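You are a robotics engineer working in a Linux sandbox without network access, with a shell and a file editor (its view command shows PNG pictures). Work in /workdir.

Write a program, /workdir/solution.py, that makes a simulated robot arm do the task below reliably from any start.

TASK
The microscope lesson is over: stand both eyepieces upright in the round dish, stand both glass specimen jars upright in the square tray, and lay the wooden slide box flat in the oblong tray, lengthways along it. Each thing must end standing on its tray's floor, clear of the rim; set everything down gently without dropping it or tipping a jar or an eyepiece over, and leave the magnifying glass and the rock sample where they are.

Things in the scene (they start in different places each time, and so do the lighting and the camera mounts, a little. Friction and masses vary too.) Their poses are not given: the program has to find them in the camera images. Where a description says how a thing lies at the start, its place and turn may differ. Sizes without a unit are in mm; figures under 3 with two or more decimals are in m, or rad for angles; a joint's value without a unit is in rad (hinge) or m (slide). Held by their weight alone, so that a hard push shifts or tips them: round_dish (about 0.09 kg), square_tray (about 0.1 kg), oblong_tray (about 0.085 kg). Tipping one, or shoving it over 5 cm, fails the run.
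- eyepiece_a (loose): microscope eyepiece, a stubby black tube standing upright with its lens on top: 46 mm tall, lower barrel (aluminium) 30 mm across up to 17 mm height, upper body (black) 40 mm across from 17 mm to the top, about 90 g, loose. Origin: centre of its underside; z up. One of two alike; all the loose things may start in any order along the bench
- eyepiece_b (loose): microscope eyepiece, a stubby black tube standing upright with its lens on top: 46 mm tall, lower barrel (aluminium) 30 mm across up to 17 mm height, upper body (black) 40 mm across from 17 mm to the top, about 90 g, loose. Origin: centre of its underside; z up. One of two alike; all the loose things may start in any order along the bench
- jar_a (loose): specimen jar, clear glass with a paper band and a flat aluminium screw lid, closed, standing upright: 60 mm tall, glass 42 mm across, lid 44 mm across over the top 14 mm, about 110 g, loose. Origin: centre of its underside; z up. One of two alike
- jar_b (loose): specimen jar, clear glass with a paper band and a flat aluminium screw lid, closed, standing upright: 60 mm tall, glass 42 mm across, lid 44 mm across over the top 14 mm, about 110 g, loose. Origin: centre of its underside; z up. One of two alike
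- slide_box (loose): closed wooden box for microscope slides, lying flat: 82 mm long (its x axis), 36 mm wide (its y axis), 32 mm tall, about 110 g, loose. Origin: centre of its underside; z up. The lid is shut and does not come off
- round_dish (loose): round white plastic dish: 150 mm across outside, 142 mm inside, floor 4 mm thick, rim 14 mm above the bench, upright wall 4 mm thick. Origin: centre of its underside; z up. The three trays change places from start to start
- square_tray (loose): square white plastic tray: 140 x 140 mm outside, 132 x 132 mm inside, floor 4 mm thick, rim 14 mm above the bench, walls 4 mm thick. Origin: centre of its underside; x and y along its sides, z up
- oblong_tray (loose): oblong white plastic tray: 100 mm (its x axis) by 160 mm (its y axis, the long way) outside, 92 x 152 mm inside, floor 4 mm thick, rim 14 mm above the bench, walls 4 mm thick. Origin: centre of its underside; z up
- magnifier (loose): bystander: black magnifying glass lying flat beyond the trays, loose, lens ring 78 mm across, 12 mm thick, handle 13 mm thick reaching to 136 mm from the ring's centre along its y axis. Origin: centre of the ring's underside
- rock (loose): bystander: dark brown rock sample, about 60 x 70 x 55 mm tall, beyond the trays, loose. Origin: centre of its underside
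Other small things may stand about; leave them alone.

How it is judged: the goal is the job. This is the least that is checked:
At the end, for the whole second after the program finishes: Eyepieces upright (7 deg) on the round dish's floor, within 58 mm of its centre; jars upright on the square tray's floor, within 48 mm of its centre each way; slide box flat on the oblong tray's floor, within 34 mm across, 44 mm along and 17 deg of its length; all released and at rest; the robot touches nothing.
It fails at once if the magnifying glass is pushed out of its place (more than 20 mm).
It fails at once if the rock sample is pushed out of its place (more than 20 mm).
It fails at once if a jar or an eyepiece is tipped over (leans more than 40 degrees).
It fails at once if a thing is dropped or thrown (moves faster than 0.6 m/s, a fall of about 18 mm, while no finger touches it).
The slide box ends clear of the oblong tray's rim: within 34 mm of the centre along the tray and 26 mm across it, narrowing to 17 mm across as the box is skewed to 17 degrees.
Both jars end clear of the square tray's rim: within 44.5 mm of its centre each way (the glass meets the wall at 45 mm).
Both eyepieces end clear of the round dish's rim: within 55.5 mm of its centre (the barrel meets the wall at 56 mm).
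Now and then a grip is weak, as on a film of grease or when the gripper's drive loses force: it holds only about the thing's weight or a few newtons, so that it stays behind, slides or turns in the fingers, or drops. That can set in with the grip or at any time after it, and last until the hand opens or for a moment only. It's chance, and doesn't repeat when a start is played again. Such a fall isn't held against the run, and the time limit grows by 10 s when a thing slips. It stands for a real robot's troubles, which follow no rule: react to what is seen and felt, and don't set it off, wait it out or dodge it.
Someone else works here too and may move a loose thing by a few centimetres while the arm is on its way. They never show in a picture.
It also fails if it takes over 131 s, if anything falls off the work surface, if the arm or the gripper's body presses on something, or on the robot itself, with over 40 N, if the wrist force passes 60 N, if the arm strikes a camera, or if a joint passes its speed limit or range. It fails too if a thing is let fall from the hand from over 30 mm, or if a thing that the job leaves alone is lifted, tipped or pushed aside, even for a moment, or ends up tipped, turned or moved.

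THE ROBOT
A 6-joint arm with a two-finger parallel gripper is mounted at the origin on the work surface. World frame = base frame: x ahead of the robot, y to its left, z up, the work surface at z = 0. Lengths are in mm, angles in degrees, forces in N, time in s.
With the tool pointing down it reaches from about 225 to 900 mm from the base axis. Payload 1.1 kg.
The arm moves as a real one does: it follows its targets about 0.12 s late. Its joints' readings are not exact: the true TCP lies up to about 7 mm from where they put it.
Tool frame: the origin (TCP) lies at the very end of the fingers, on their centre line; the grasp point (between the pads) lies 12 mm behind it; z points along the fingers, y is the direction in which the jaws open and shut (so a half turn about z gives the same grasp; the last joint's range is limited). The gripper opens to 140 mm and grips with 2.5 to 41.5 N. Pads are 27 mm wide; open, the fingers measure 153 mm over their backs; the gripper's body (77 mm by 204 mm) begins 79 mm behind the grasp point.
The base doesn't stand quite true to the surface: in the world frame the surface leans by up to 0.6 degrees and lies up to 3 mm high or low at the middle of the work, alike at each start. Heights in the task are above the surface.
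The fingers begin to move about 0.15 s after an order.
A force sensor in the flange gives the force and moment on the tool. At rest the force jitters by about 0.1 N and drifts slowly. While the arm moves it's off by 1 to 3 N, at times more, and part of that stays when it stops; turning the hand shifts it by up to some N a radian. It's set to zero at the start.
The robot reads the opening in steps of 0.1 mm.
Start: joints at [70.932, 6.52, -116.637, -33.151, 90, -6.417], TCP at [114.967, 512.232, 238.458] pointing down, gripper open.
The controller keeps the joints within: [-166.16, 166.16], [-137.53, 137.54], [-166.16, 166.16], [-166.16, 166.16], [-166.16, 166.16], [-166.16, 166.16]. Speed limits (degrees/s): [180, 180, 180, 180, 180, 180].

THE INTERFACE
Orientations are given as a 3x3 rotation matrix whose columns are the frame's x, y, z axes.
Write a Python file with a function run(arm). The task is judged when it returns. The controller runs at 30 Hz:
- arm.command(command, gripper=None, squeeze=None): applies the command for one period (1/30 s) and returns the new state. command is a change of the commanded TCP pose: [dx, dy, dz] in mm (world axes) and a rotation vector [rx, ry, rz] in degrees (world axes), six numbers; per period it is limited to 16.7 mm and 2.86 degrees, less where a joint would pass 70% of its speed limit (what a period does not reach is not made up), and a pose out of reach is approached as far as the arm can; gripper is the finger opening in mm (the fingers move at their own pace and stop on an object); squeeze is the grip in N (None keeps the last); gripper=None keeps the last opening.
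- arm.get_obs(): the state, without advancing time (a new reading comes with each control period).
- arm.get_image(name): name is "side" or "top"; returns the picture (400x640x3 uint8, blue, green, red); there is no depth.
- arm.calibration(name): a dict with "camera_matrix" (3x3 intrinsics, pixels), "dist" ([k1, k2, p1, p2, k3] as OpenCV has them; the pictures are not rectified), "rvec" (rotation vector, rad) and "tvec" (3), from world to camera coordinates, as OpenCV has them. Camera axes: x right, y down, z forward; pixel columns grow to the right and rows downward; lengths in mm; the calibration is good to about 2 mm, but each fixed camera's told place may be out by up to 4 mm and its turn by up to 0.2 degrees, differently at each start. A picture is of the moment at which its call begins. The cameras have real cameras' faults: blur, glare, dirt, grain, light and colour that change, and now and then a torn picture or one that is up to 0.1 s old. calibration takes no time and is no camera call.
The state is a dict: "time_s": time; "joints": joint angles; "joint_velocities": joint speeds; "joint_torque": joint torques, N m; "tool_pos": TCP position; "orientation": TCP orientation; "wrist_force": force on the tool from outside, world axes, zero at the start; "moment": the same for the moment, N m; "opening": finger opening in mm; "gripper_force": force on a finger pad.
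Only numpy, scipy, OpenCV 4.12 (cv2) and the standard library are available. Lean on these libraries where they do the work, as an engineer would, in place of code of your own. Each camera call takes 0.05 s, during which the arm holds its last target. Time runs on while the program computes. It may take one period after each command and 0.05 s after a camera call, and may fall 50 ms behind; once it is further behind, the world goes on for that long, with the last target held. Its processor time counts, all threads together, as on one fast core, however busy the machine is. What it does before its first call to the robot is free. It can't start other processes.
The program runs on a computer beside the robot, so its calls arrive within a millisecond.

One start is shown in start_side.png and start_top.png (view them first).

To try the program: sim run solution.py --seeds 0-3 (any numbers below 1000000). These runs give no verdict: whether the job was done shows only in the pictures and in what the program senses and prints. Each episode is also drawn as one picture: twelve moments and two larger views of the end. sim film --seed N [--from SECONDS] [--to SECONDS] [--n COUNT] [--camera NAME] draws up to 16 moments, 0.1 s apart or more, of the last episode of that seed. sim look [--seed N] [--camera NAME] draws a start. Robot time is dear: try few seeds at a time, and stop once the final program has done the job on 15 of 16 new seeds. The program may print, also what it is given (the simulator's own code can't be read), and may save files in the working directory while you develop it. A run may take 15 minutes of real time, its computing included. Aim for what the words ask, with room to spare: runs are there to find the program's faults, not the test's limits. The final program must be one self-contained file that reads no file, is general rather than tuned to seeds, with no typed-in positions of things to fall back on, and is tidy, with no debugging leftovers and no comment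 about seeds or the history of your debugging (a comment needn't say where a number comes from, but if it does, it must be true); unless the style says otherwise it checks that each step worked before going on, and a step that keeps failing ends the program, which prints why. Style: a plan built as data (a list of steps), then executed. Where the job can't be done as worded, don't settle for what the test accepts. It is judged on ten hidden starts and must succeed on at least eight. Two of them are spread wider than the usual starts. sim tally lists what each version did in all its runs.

View /workdir/start_side.png

View /workdir/start_top.png

```bash
cd /workdir; ls -la; sim --help; nproc; python3 -c "import numpy,scipy,cv2;print(numpy.__version__,scipy.__version__,cv2.__version__)"
```

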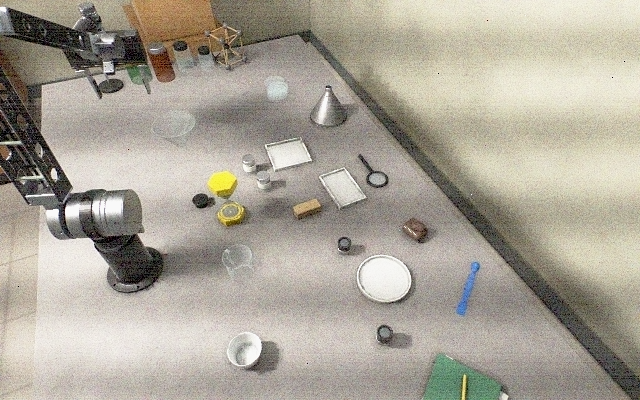

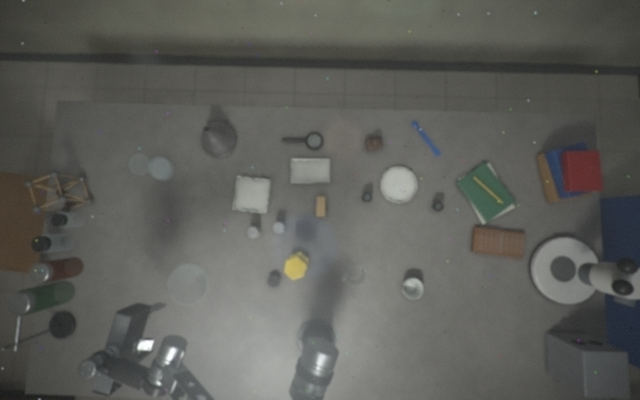

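```text
total 860
drwxr-xr-x  3 agent agent   4096 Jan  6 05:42 .
drwxr-xr-x 23 root  root    4096 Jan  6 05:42 ..
drwxr-xr-x  2 agent agent   4096 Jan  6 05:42 pics
-rw-r--r--  1 agent agent 581063 Jan  1  1970 start_side.png
-rw-r--r--  1 agent agent 284258 Jan  1  1970 start_top.png
usage: sim [-h] {run,look,film,tally} ...

positional arguments:
  {run,look,film,tally}

options:
  -h, --help            show this help message and exit
4
2.3.5 1.16.1 4.12.0
```

```bash
cd /workdir; sim run --help; sim look --help; sim film --help; sim tally --help; ls pics; time sim look --seed 1; ls pics
```

```text
usage: sim run [-h] [--seeds SEEDS] [--film] program

positional arguments:
  program

options:
  -h, --help     show this help message and exit
  --seeds SEEDS
  --film
usage: sim look [-h] [--seed SEED] [--camera CAMERA]

options:
  -h, --help       show this help message and exit
  --seed SEED
  --camera CAMERA
usage: sim film [-h] [--seed SEED] [--from START] [--to STOP] [--n N]
                [--camera CAMERA]

options:
  -h, --help       show this help message and exit
  --seed SEED
  --from START
  --to STOP
  --n N
  --camera CAMERA
usage: sim tally [-h] [program]

positional arguments:
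  program

options:
  -h, --help  show this help message and exit
picture: /workdir/pics/look_1.png
look_1.png

real	0m3.353s
user	0m0.037s
sys	0m0.004s
```

View /workdir/pics/look_1.png

```bash
cd /workdir; mkdir -p data; cat > grab.py <<'E'
import numpy as np, pickle, os, glob
def run(arm):
    n=len(glob.glob('/workdir/data/g*.pkl'))
    d={'cal':{c:arm.calibration(c) for c in ('side','top')},'obs':arm.get_obs(),'side':[],'top':[]}
    for i in range(8):
        for c in ('side','top'): d[c].append(arm.get_image(c))
    print(d['cal'],d['obs'], arm.get_obs()['time_s'])
    import time
    pickle.dump(d,open('/workdir/data/g%d.pkl'%int(time.time()*1000),'wb'))
E
time sim run grab.py --seeds 0-1; ls data pics
```

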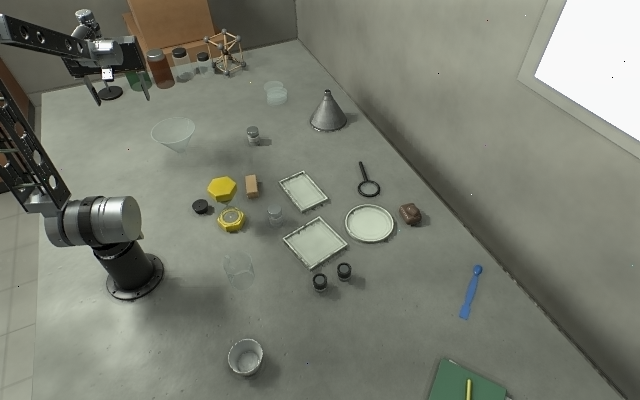

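```text
seed 0: ran (2.1 s)
  peaks (forces smoothed over 0.04 s; joint_speed as a share of its limit): {'wrist_N': 0.02, 'joint_speed': 0.0}
  printed:
    {'side': {'camera_matrix': array([[393.3,   0. , 324.5],
           [  0. , 393.3, 206.6],
           [  0. ,   0. ,   1. ]]), 'dist': array([0.0516, 0.    , 0.    , 0.    , 0.    ]), 'rvec': array([ 2.36428736, -0.47875595,  0.19847063]), 'tvec': array([-547.77731787,  167.69500627, 1120.06870004])}, 'top': {'camera_matrix': array([[289.15555556,   0.        , 321.63333333],
           [  0.        , 289.15555556, 196.1       ],
           [  0.        ,   0.        ,   1.        ]]), 'dist': array([0., 0., 0., 0., 0.]), 'rvec': array([ 2.16239673, -2.17491606,  0.1182091 ]), 'tvec': array([ -28.17279298,  580.18727365, 1113.78616582])}} {'time_s': 0.0, 'joints': array([  70.93190587,    6.52107172, -116.63871886,  -33.10291757,
             90.00011042,   -6.41743135]), 'joint_velocities': array([ 0.0299228 , -0.01847253, -0.035139  , -0.00925796, -0.03821699,
            0.01198091]), 'joint_torque': array([ 4.88524003e-02, -1.47278546e+01,  1.11274228e+01, -2.15029723e+00,
            8.74442215e-04,  3.13431214e-03]), 'tool_pos': array([114.90086824, 512.03274918, 238.30696365]), 'orientation': array([[ 2.19005933e-01,  9.75723473e-01, -3.26102527e-04],
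           [ 9.75723029e-01, -2.19006147e-01, -9.37527468e-04],
           [-9.86186014e-04, -1.12861667e-04, -9.99999507e-01]]), 'wrist_force': array([0., 0., 0.]), 'moment': array([-8.91413874e-05, -1.25424780e-03,  7.58707538e-04]), 'gripper_force': 0.0, 'opening': 139.648} 0.8
seed 1: ran (2.1 s)
  peaks (forces smoothed over 0.04 s; joint_speed as a share of its limit): {'wrist_N': 0.02, 'joint_speed': 0.0}
  printed:
    {'side': {'camera_matrix': array([[393.3,   0. , 324.5],
           [  0. , 393.3, 206.6],
           [  0. ,   0. ,   1. ]]), 'dist': array([0.0516, 0.    , 0.    , 0.    , 0.    ]), 'rvec': array([ 2.36348287, -0.52180468,  0.17877495]), 'tvec': array([-533.61316606,  195.05947755, 1124.22369168])}, 'top': {'camera_matrix': array([[289.15555556,   0.        , 321.63333333],
           [  0.        , 289.15555556, 196.1       ],
           [  0.        ,   0.        ,   1.        ]]), 'dist': array([0., 0., 0., 0., 0.]), 'rvec': array([ 2.14036884, -2.18404248,  0.12465562]), 'tvec': array([  -7.54506978,  578.20627197, 1132.5996944 ])}} {'time_s': 0.0, 'joints': array([  70.93204657,    6.52120067, -116.63891508,  -33.10305762,
             90.00015017,   -6.41705919]), 'joint_velocities': array([ 0.00244757,  0.0008956 , -0.02927901,  0.00562432,  0.03823801,
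            0.04664834]), 'joint_torque': array([ 5.05068949e-02, -1.47378594e+01,  1.11311989e+01, -2.14916418e+00,
            9.30537863e-03,  7.18737149e-03]), 'tool_pos': array([114.89914546, 512.03217971, 238.30454951]), 'orientation': array([[ 2.19009874e-01,  9.75722587e-01, -3.27811332e-04],
           [ 9.75722141e-01, -2.19010090e-01, -9.40355184e-04],
           [-9.89319782e-04, -1.13905704e-04, -9.99999504e-01]]), 'wrist_force': array([0., 0., 0.]), 'moment': array([0.01453745, 0.00969107, 0.00547787]), 'gripper_force': 0.0, 'opening': 139.648} 0.8
2 run
data:
g1799214161068.pkl
g1799214161885.pkl

pics:
look_1.png

real	0m7.565s
user	0m0.021s
sys	0m0.009s
```

```bash
cd /workdir; sed -i '/print/d' grab.py; for s in $(seq 2 23); do sim run grab.py --seeds $s >/dev/null; done; cd data; i=0; for f in $(ls g*.pkl | sort); do mv $f s$i.pkl; i=$((i+1)); done; ls; cd ..
cat > view.py <<'E'
import pickle,numpy as np,cv2,sys
def load(i): return pickle.load(open(f'/workdir/data/s{i}.pkl','rb'))
def ortho(img,cal,z=0,x0=150,x1=850,y0=-550,y1=550,res=1.5):
    xs=np.arange(x1,x0,-res);ys=np.arange(y1,y0,-res)
    X,Y=np.meshgrid(xs,ys,indexing='ij')
    P=np.stack([X,Y,np.full_like(X,z)],-1).reshape(-1,3)
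    uv=cv2.projectPoints(P,cal['rvec'],cal['tvec'],cal['camera_matrix'],cal['dist'])[0].reshape(*X.shape,2).astype(np.float32)
    return cv2.remap(img,uv[...,0],uv[...,1],cv2.INTER_CUBIC)
if __name__=='__main__':
    for k in range(6):
        rows=[]
        for i in range(4*k,4*k+4):
            d=load(i)
            rows.append(np.hstack([ortho(np.median(d[c],0).astype(np.uint8),d['cal'][c],x0=220,x1=800) for c in('top','side')]))
        cv2.imwrite(f'pics/o{k}.png',np.vstack(rows))
    for c in('top','side'):
        cal=load(0)['cal'][c];R=cv2.Rodrigues(cal['rvec'])[0];print(-R.T@cal['tvec'])
E
python3 view.py
```

View /workdir/pics/o0.png

```text
s0.pkl
s1.pkl
s10.pkl
s11.pkl
s12.pkl
s13.pkl
s14.pkl
s15.pkl
s16.pkl
s17.pkl
s18.pkl
s19.pkl
s2.pkl
s20.pkl
s21.pkl
s22.pkl
s23.pkl
s3.pkl
s4.pkl
s5.pkl
s6.pkl
s7.pkl
s8.pkl
s9.pkl
[ 444.2468075   -17.59185963 1191.42636754]
[ 247.55092976 -776.55290612  960.39275344]
```

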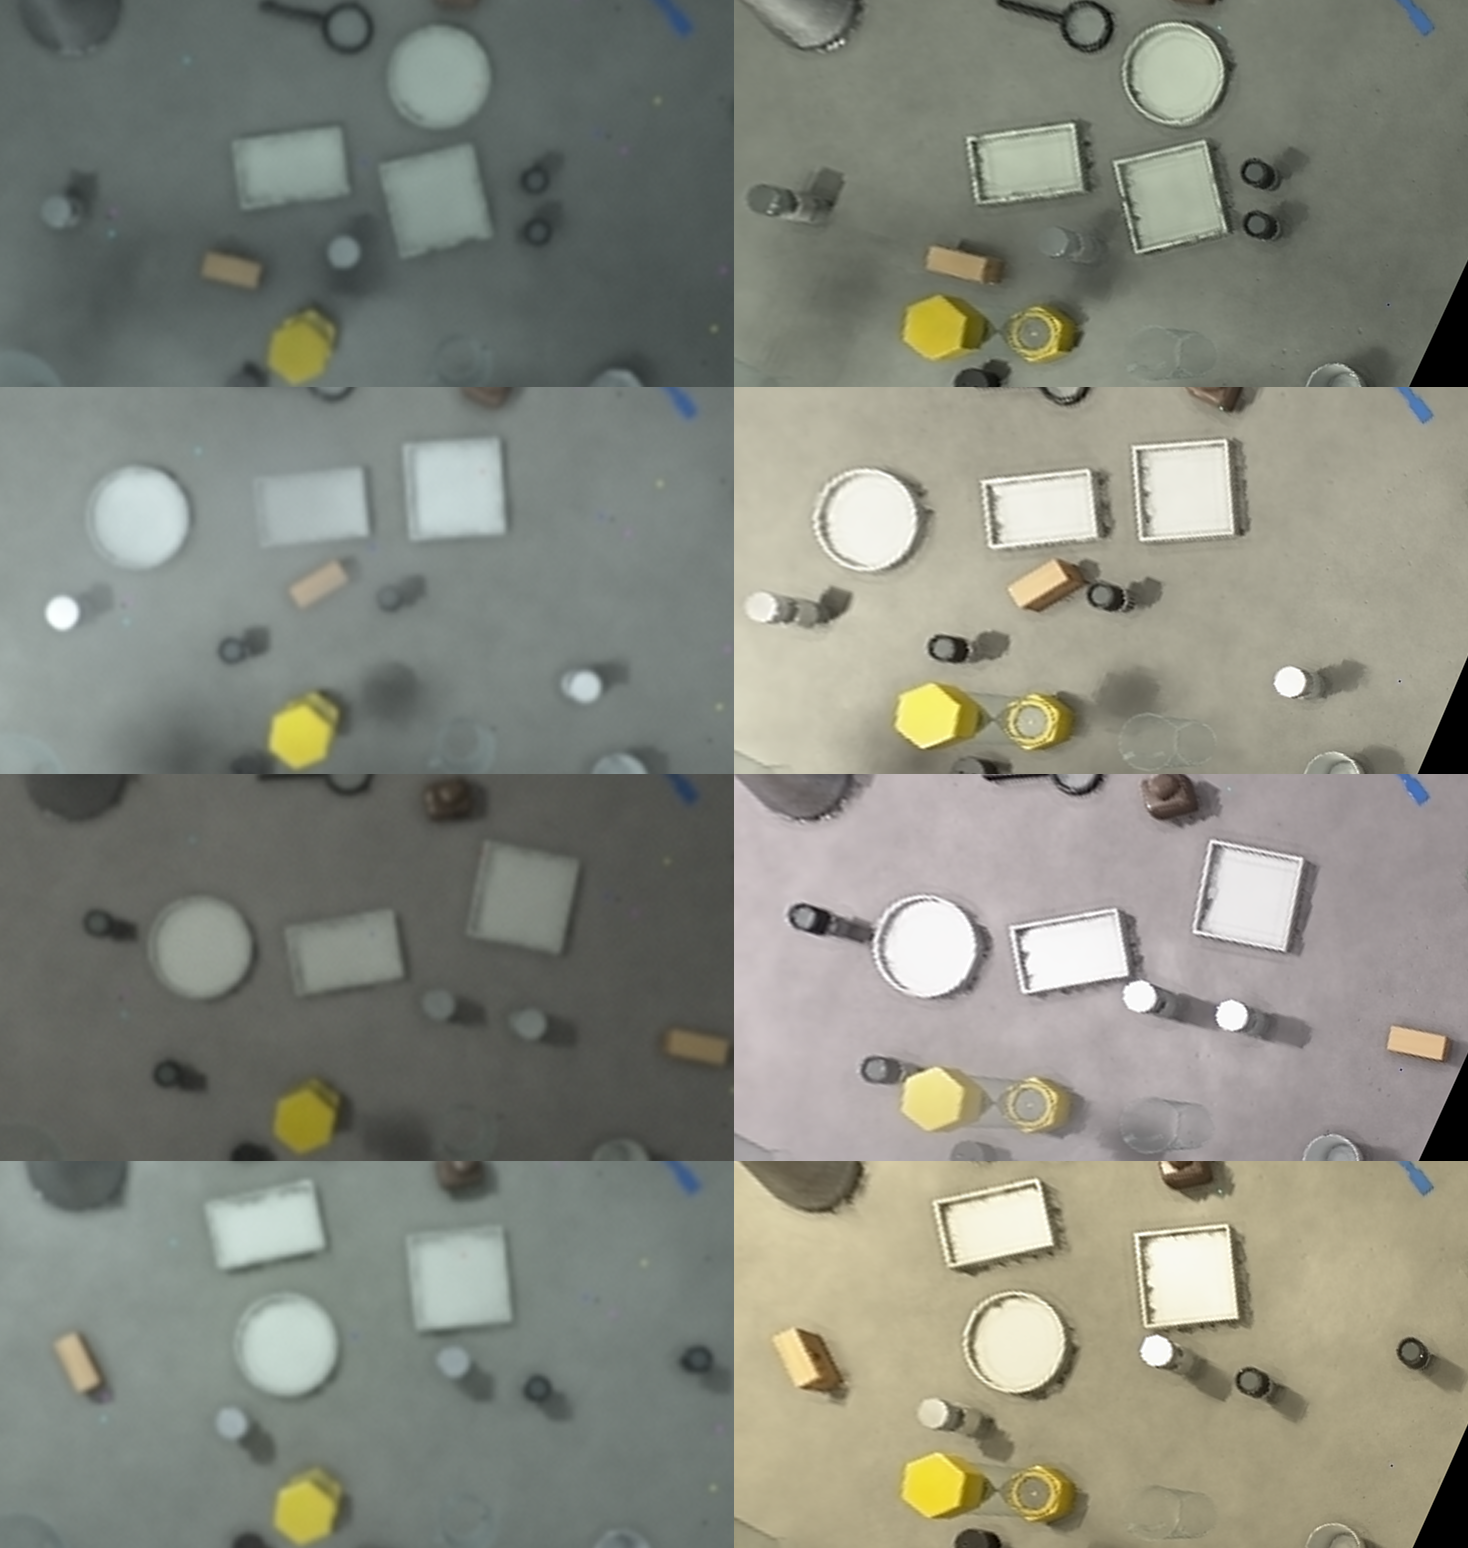

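```bash
cd /workdir; cat > v2.py <<'E'
from view import *
for k in range(4):
    rows=[]
    for i in range(4+5*k,4+5*k+5):
        d=load(i)
        rows.append(np.hstack([ortho(np.median(d[c],0).astype(np.uint8),d['cal'][c],z=45,x0=180,x1=860,y0=-650,y1=650,res=1.8) for c in('top','side')]))
    cv2.imwrite(f'pics/o{k}.png',np.vstack(rows))
E
python3 v2.py
```

View /workdir/pics/o0.png

View /workdir/pics/o1.png

View /workdir/pics/o2.png

View /workdir/pics/o3.png

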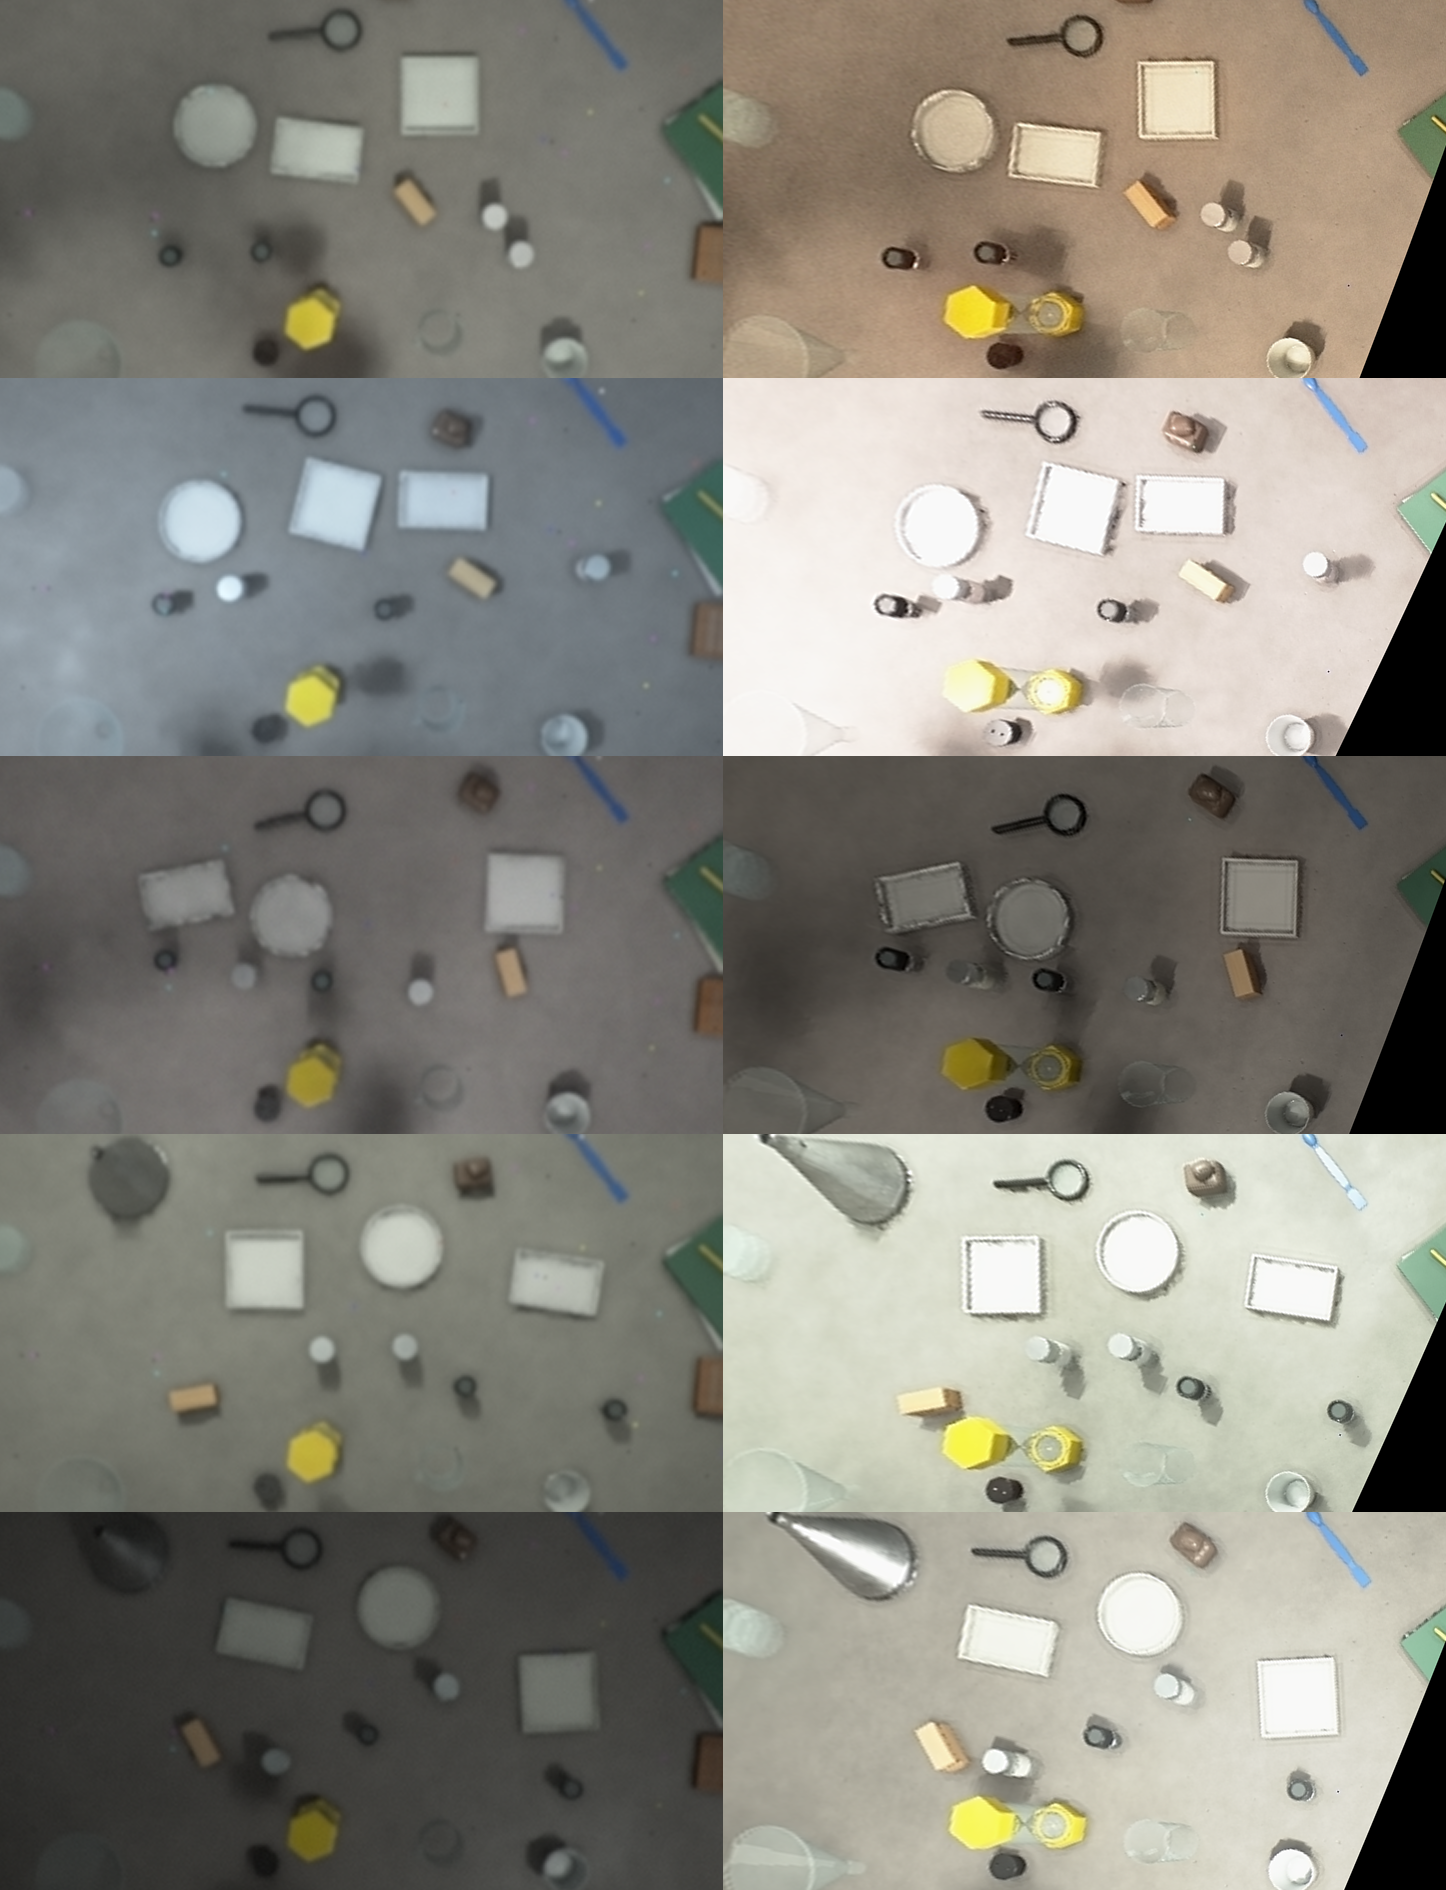

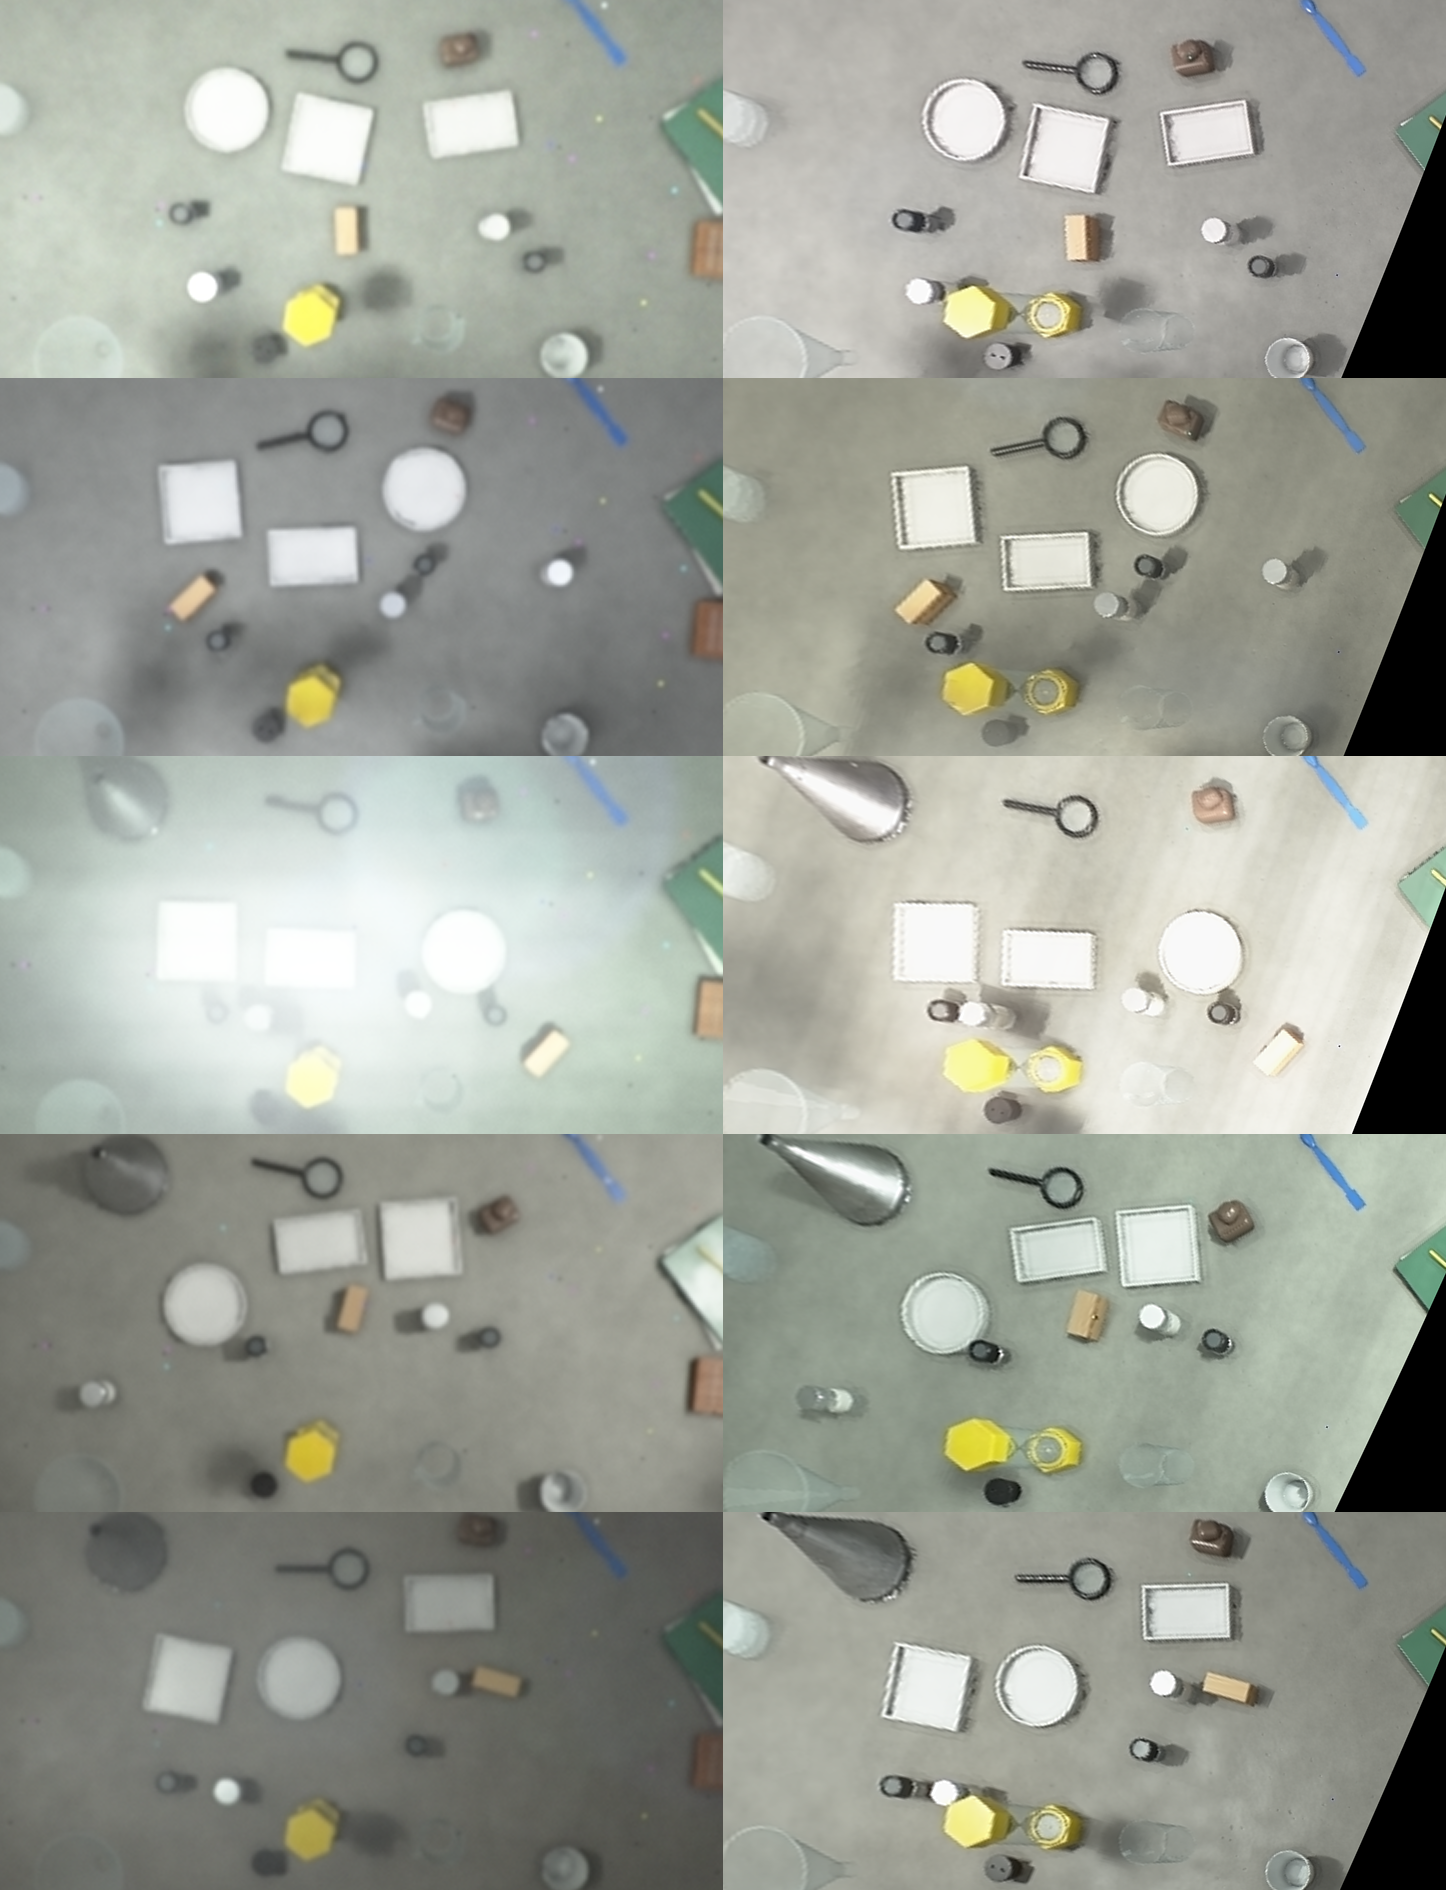

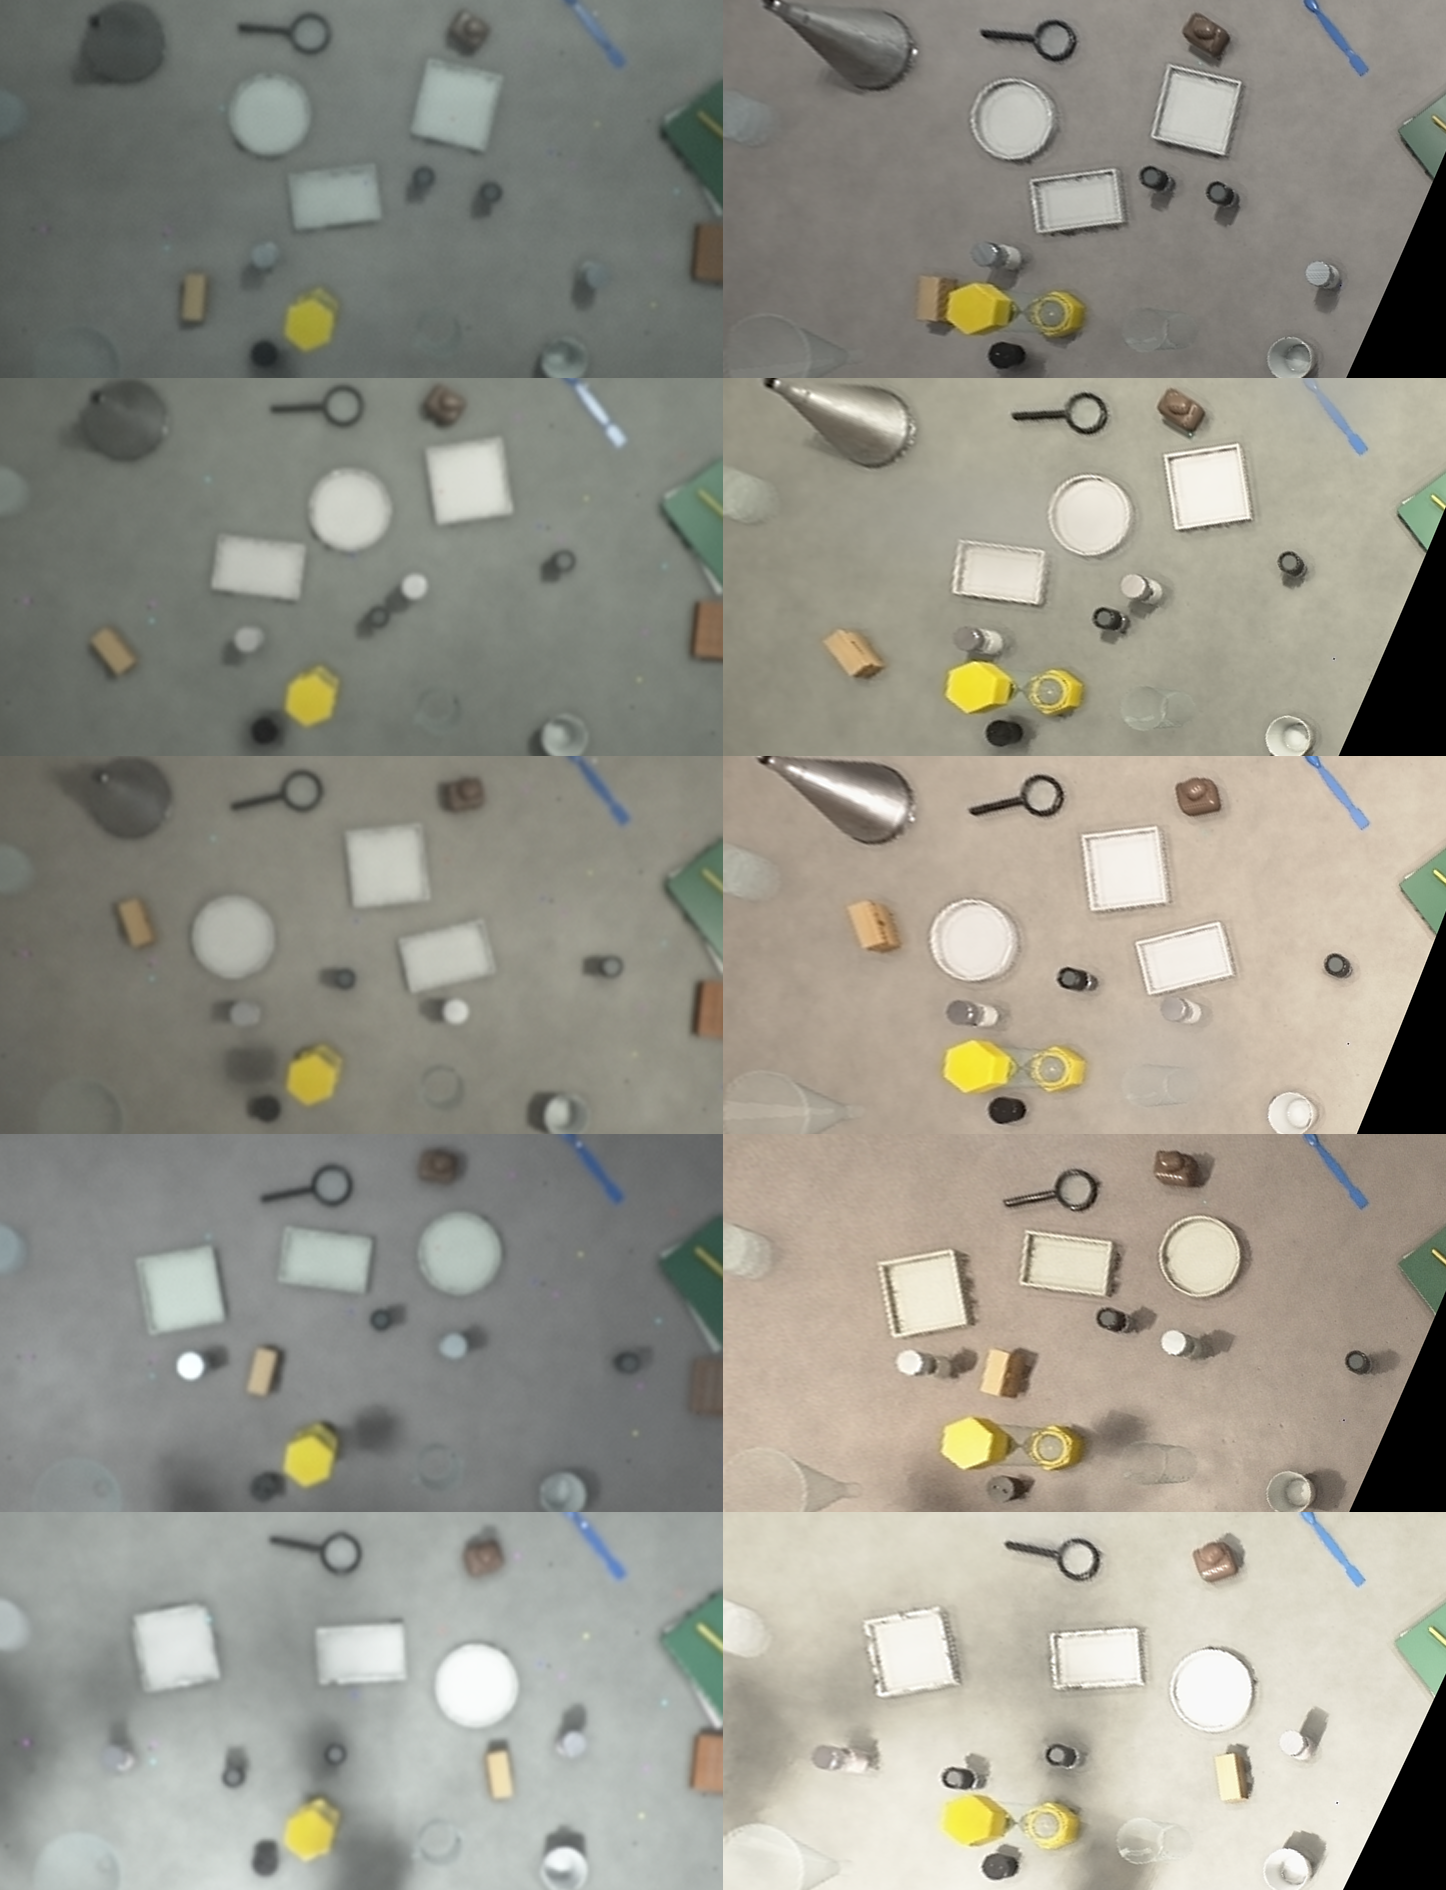

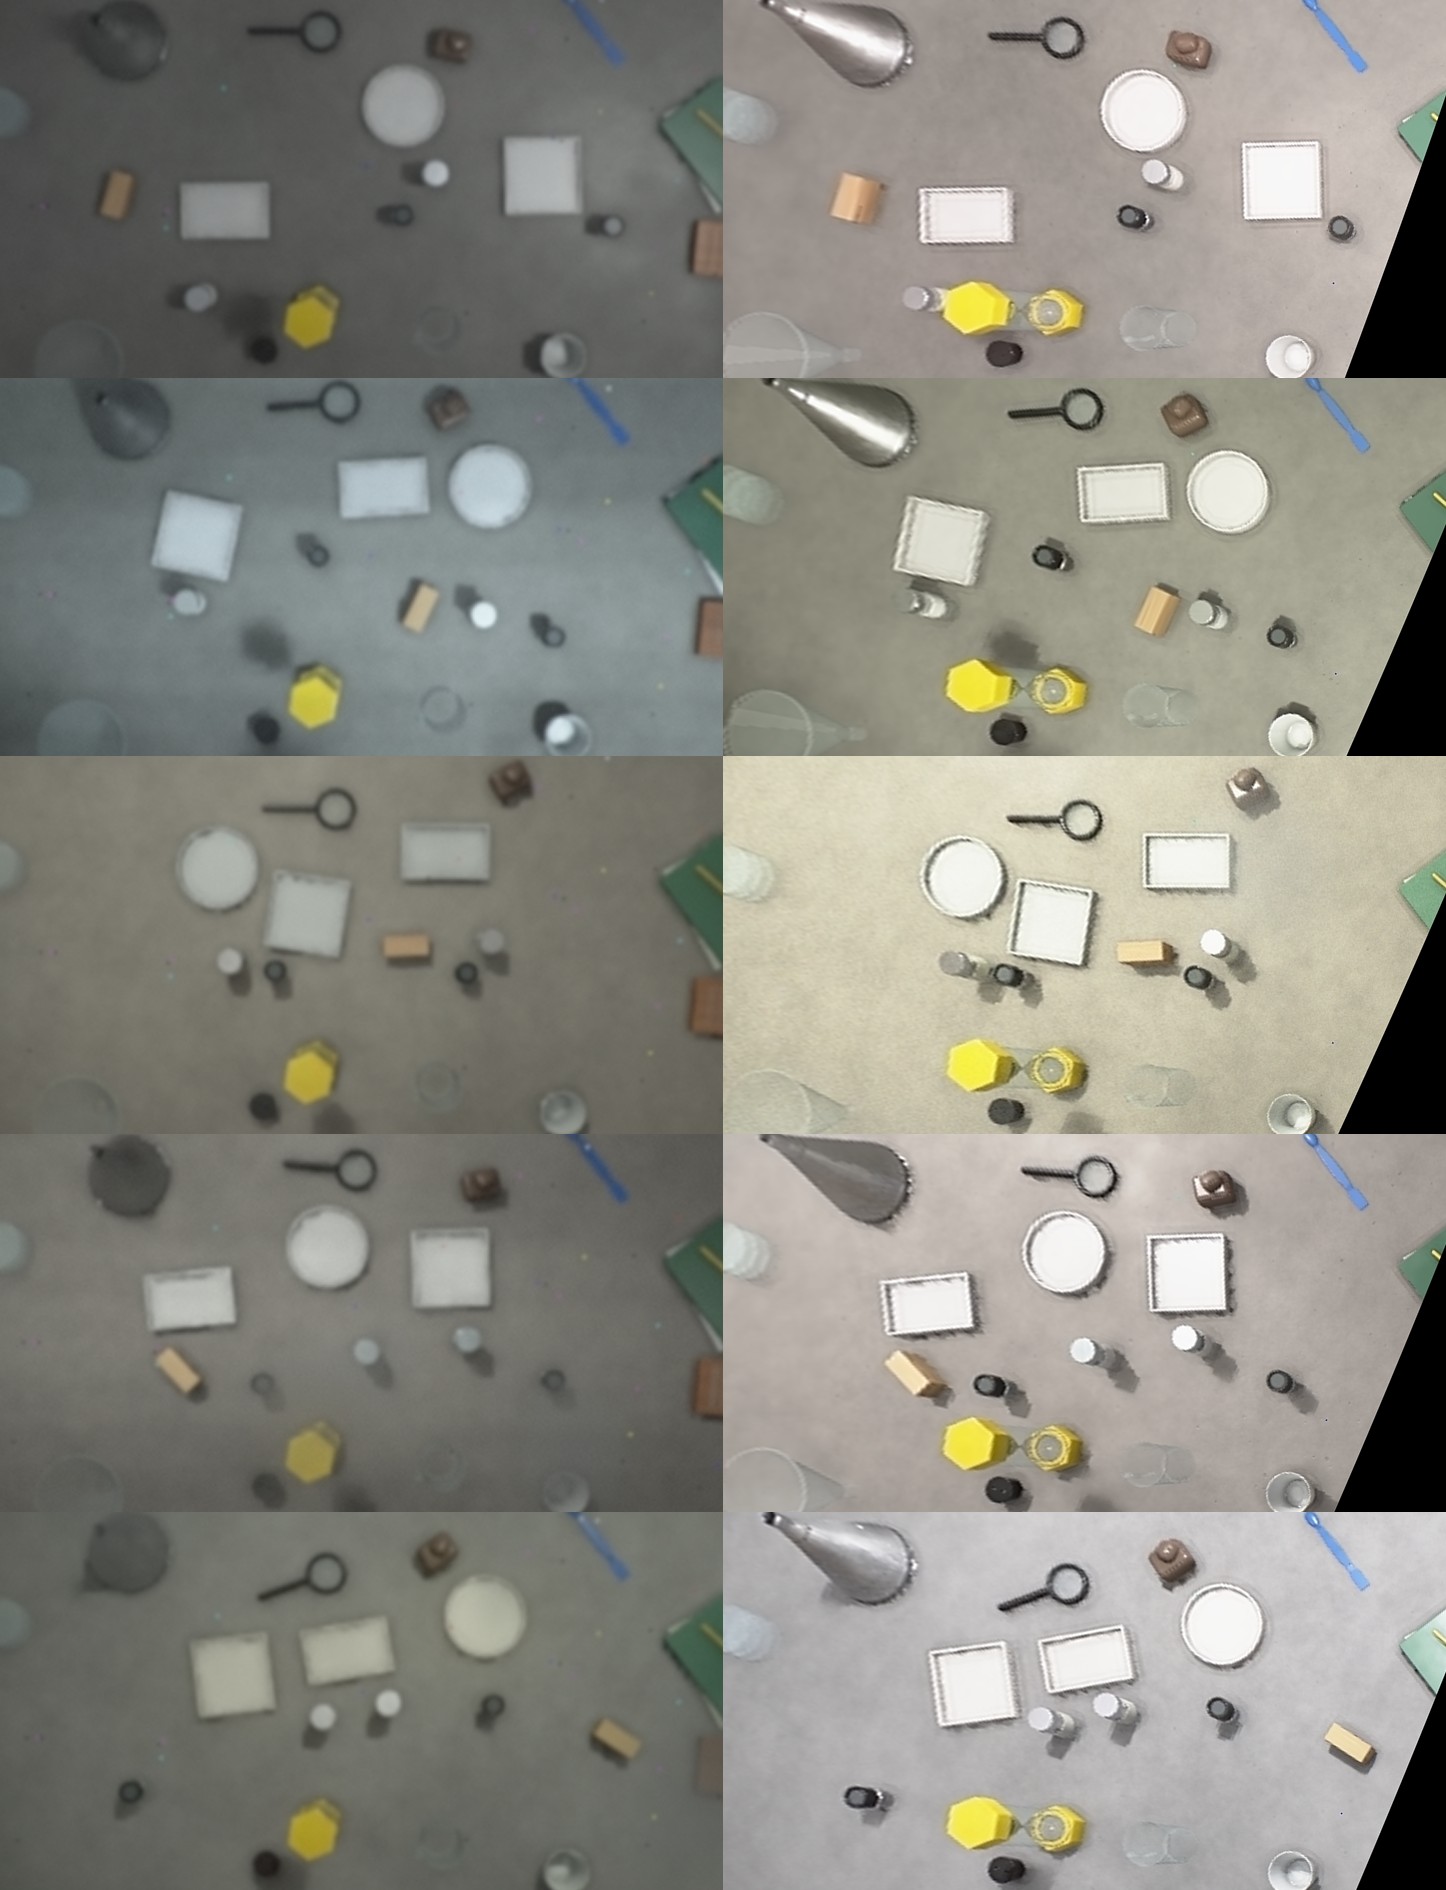

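```bash
cd /workdir; cat > probe.py <<'E'
import numpy as np, pickle, time
from scipy.spatial.transform import Rotation as Rot
def down(yaw):
    c,s=np.cos(np.radians(yaw)),np.sin(np.radians(yaw))
    return np.array([[c,s,0],[s,-c,0],[0,0,-1.]])
def run(arm):
    o=arm.get_obs(); log=[]; shots=[]
    S={'p':o['tool_pos'].copy(),'yaw':77.35,'tag':''}
    def step(d=(0,0,0),dy=0,**k):
        o=arm.command([*d,0,0,dy],**k); S['p']=S['p']+d; S['yaw']+=dy
        log.append(dict(o,cp=S['p'].copy(),cy=S['yaw'],tag=S['tag'])); return o
    def move(p,yaw,v=300,**k):
        d=np.array(p,float)-S['p']; dy=yaw-S['yaw']
        n=int(max(np.linalg.norm(d)/v*1.875*30,abs(dy)/80*1.875*30,10))
        t=np.linspace(0,1,n+1); s=10*t**3-15*t**4+6*t**5
        for ds in np.diff(s): step(d*ds,dy*ds,**k)
    def wait(n,**k):
        for i in range(n): o=step(**k)
        return o
    def shot():
        o=wait(10); shots.append((o,{c:np.median([arm.get_image(c) for _ in range(3)],0).astype(np.uint8) for c in('side','top')}))
    def touch():
        S['tag']='touch'; o=wait(10); f0=o['wrist_force']
        for i in range(300):
            o=step((0,0,-0.4))
            if o['wrist_force'][2]-f0[2]>4: break
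        print('touch',o['tool_pos'].round(1),S['p'].round(1),o['wrist_force']-f0); S['tag']=''
        move(S['p']+[0,0,20],S['yaw'])
    shot()
    move([430,330,200],0); move([430,330,90],0); shot()
    S['tag']='close'; wait(40,gripper=80); S['tag']=''; shot()
    move([430,330,90],90); shot(); 
    S['tag']='close'; wait(40,gripper=0); S['tag']=''; shot()
    move([430,330,20],90); touch()
    move([430,330,200],90); move([700,250,200],45,gripper=0); 
    move([400,-100,200],0); move([400,-100,90],0,gripper=80); shot(); move([400,-100,90],-90); shot(); wait(30,gripper=0); move([400,-100,20],-90); touch()
    move([400,-100,120],0); move([450,-400,120],0,gripper=80); shot(); move([450,-400,120],-90); shot(); wait(30,gripper=0); move([450,-400,20],-90); touch()
    move([450,-400,120],-45); move([680,-330,120],-45); move([680,-330,20],-45); touch(); move([680,-330,150],-45)
    move([650,380,150],45);  move([650,380,20],45); touch(); move([650,380,150],45)
    pickle.dump((log,shots,{c:arm.calibration(c) for c in('side','top')}),open('/workdir/data/probe.pkl','wb'))
E
sim look --seed 0 --camera top; python3 - <<'E'
from view import *
d=load(1)
im=ortho(d['top'][0],d['cal']['top'],z=20,x0=200,x1=800,y0=-550,y1=550,res=1)
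for x,y in [(430,330),(400,-100),(450,-400),(680,-330),(650,380)]: cv2.circle(im,(550-y,800-x),30,(0,0,255))
cv2.imwrite('pics/t.png',im)
E
```

View /workdir/pics/t.png

View /workdir/pics/look_0.png

```text
picture: /workdir/pics/look_2.png
Traceback (most recent call last):
  File "<stdin>", line 3, in <module>
  File "/workdir/view.py", line 7, in ortho
    uv=cv2.projectPoints(P,cal['rvec'],cal['tvec'],cal['camera_matrix'],cal['dist'])[0].reshape(*X.shape,2).astype(np.float32)
       ~~~~~~~~~~~~~~~~~^^^^^^^^^^^^^^^^^^^^^^^^^^^^^^^^^^^^^^^^^^^^^^^^^^^^^^^^^^^^
cv2.error: OpenCV(4.12.0) /io/opencv/modules/calib3d/src/calibration_base.cpp:1490: error: (-215:Assertion failed) npoints >= 0 && (depth == CV_32F || depth == CV_64F) in function 'projectPoints'
```

```text
The path /workdir/pics/t.png does not exist. Please provide a valid path.
```

```text
The path /workdir/pics/look_0.png does not exist. Please provide a valid path.
```

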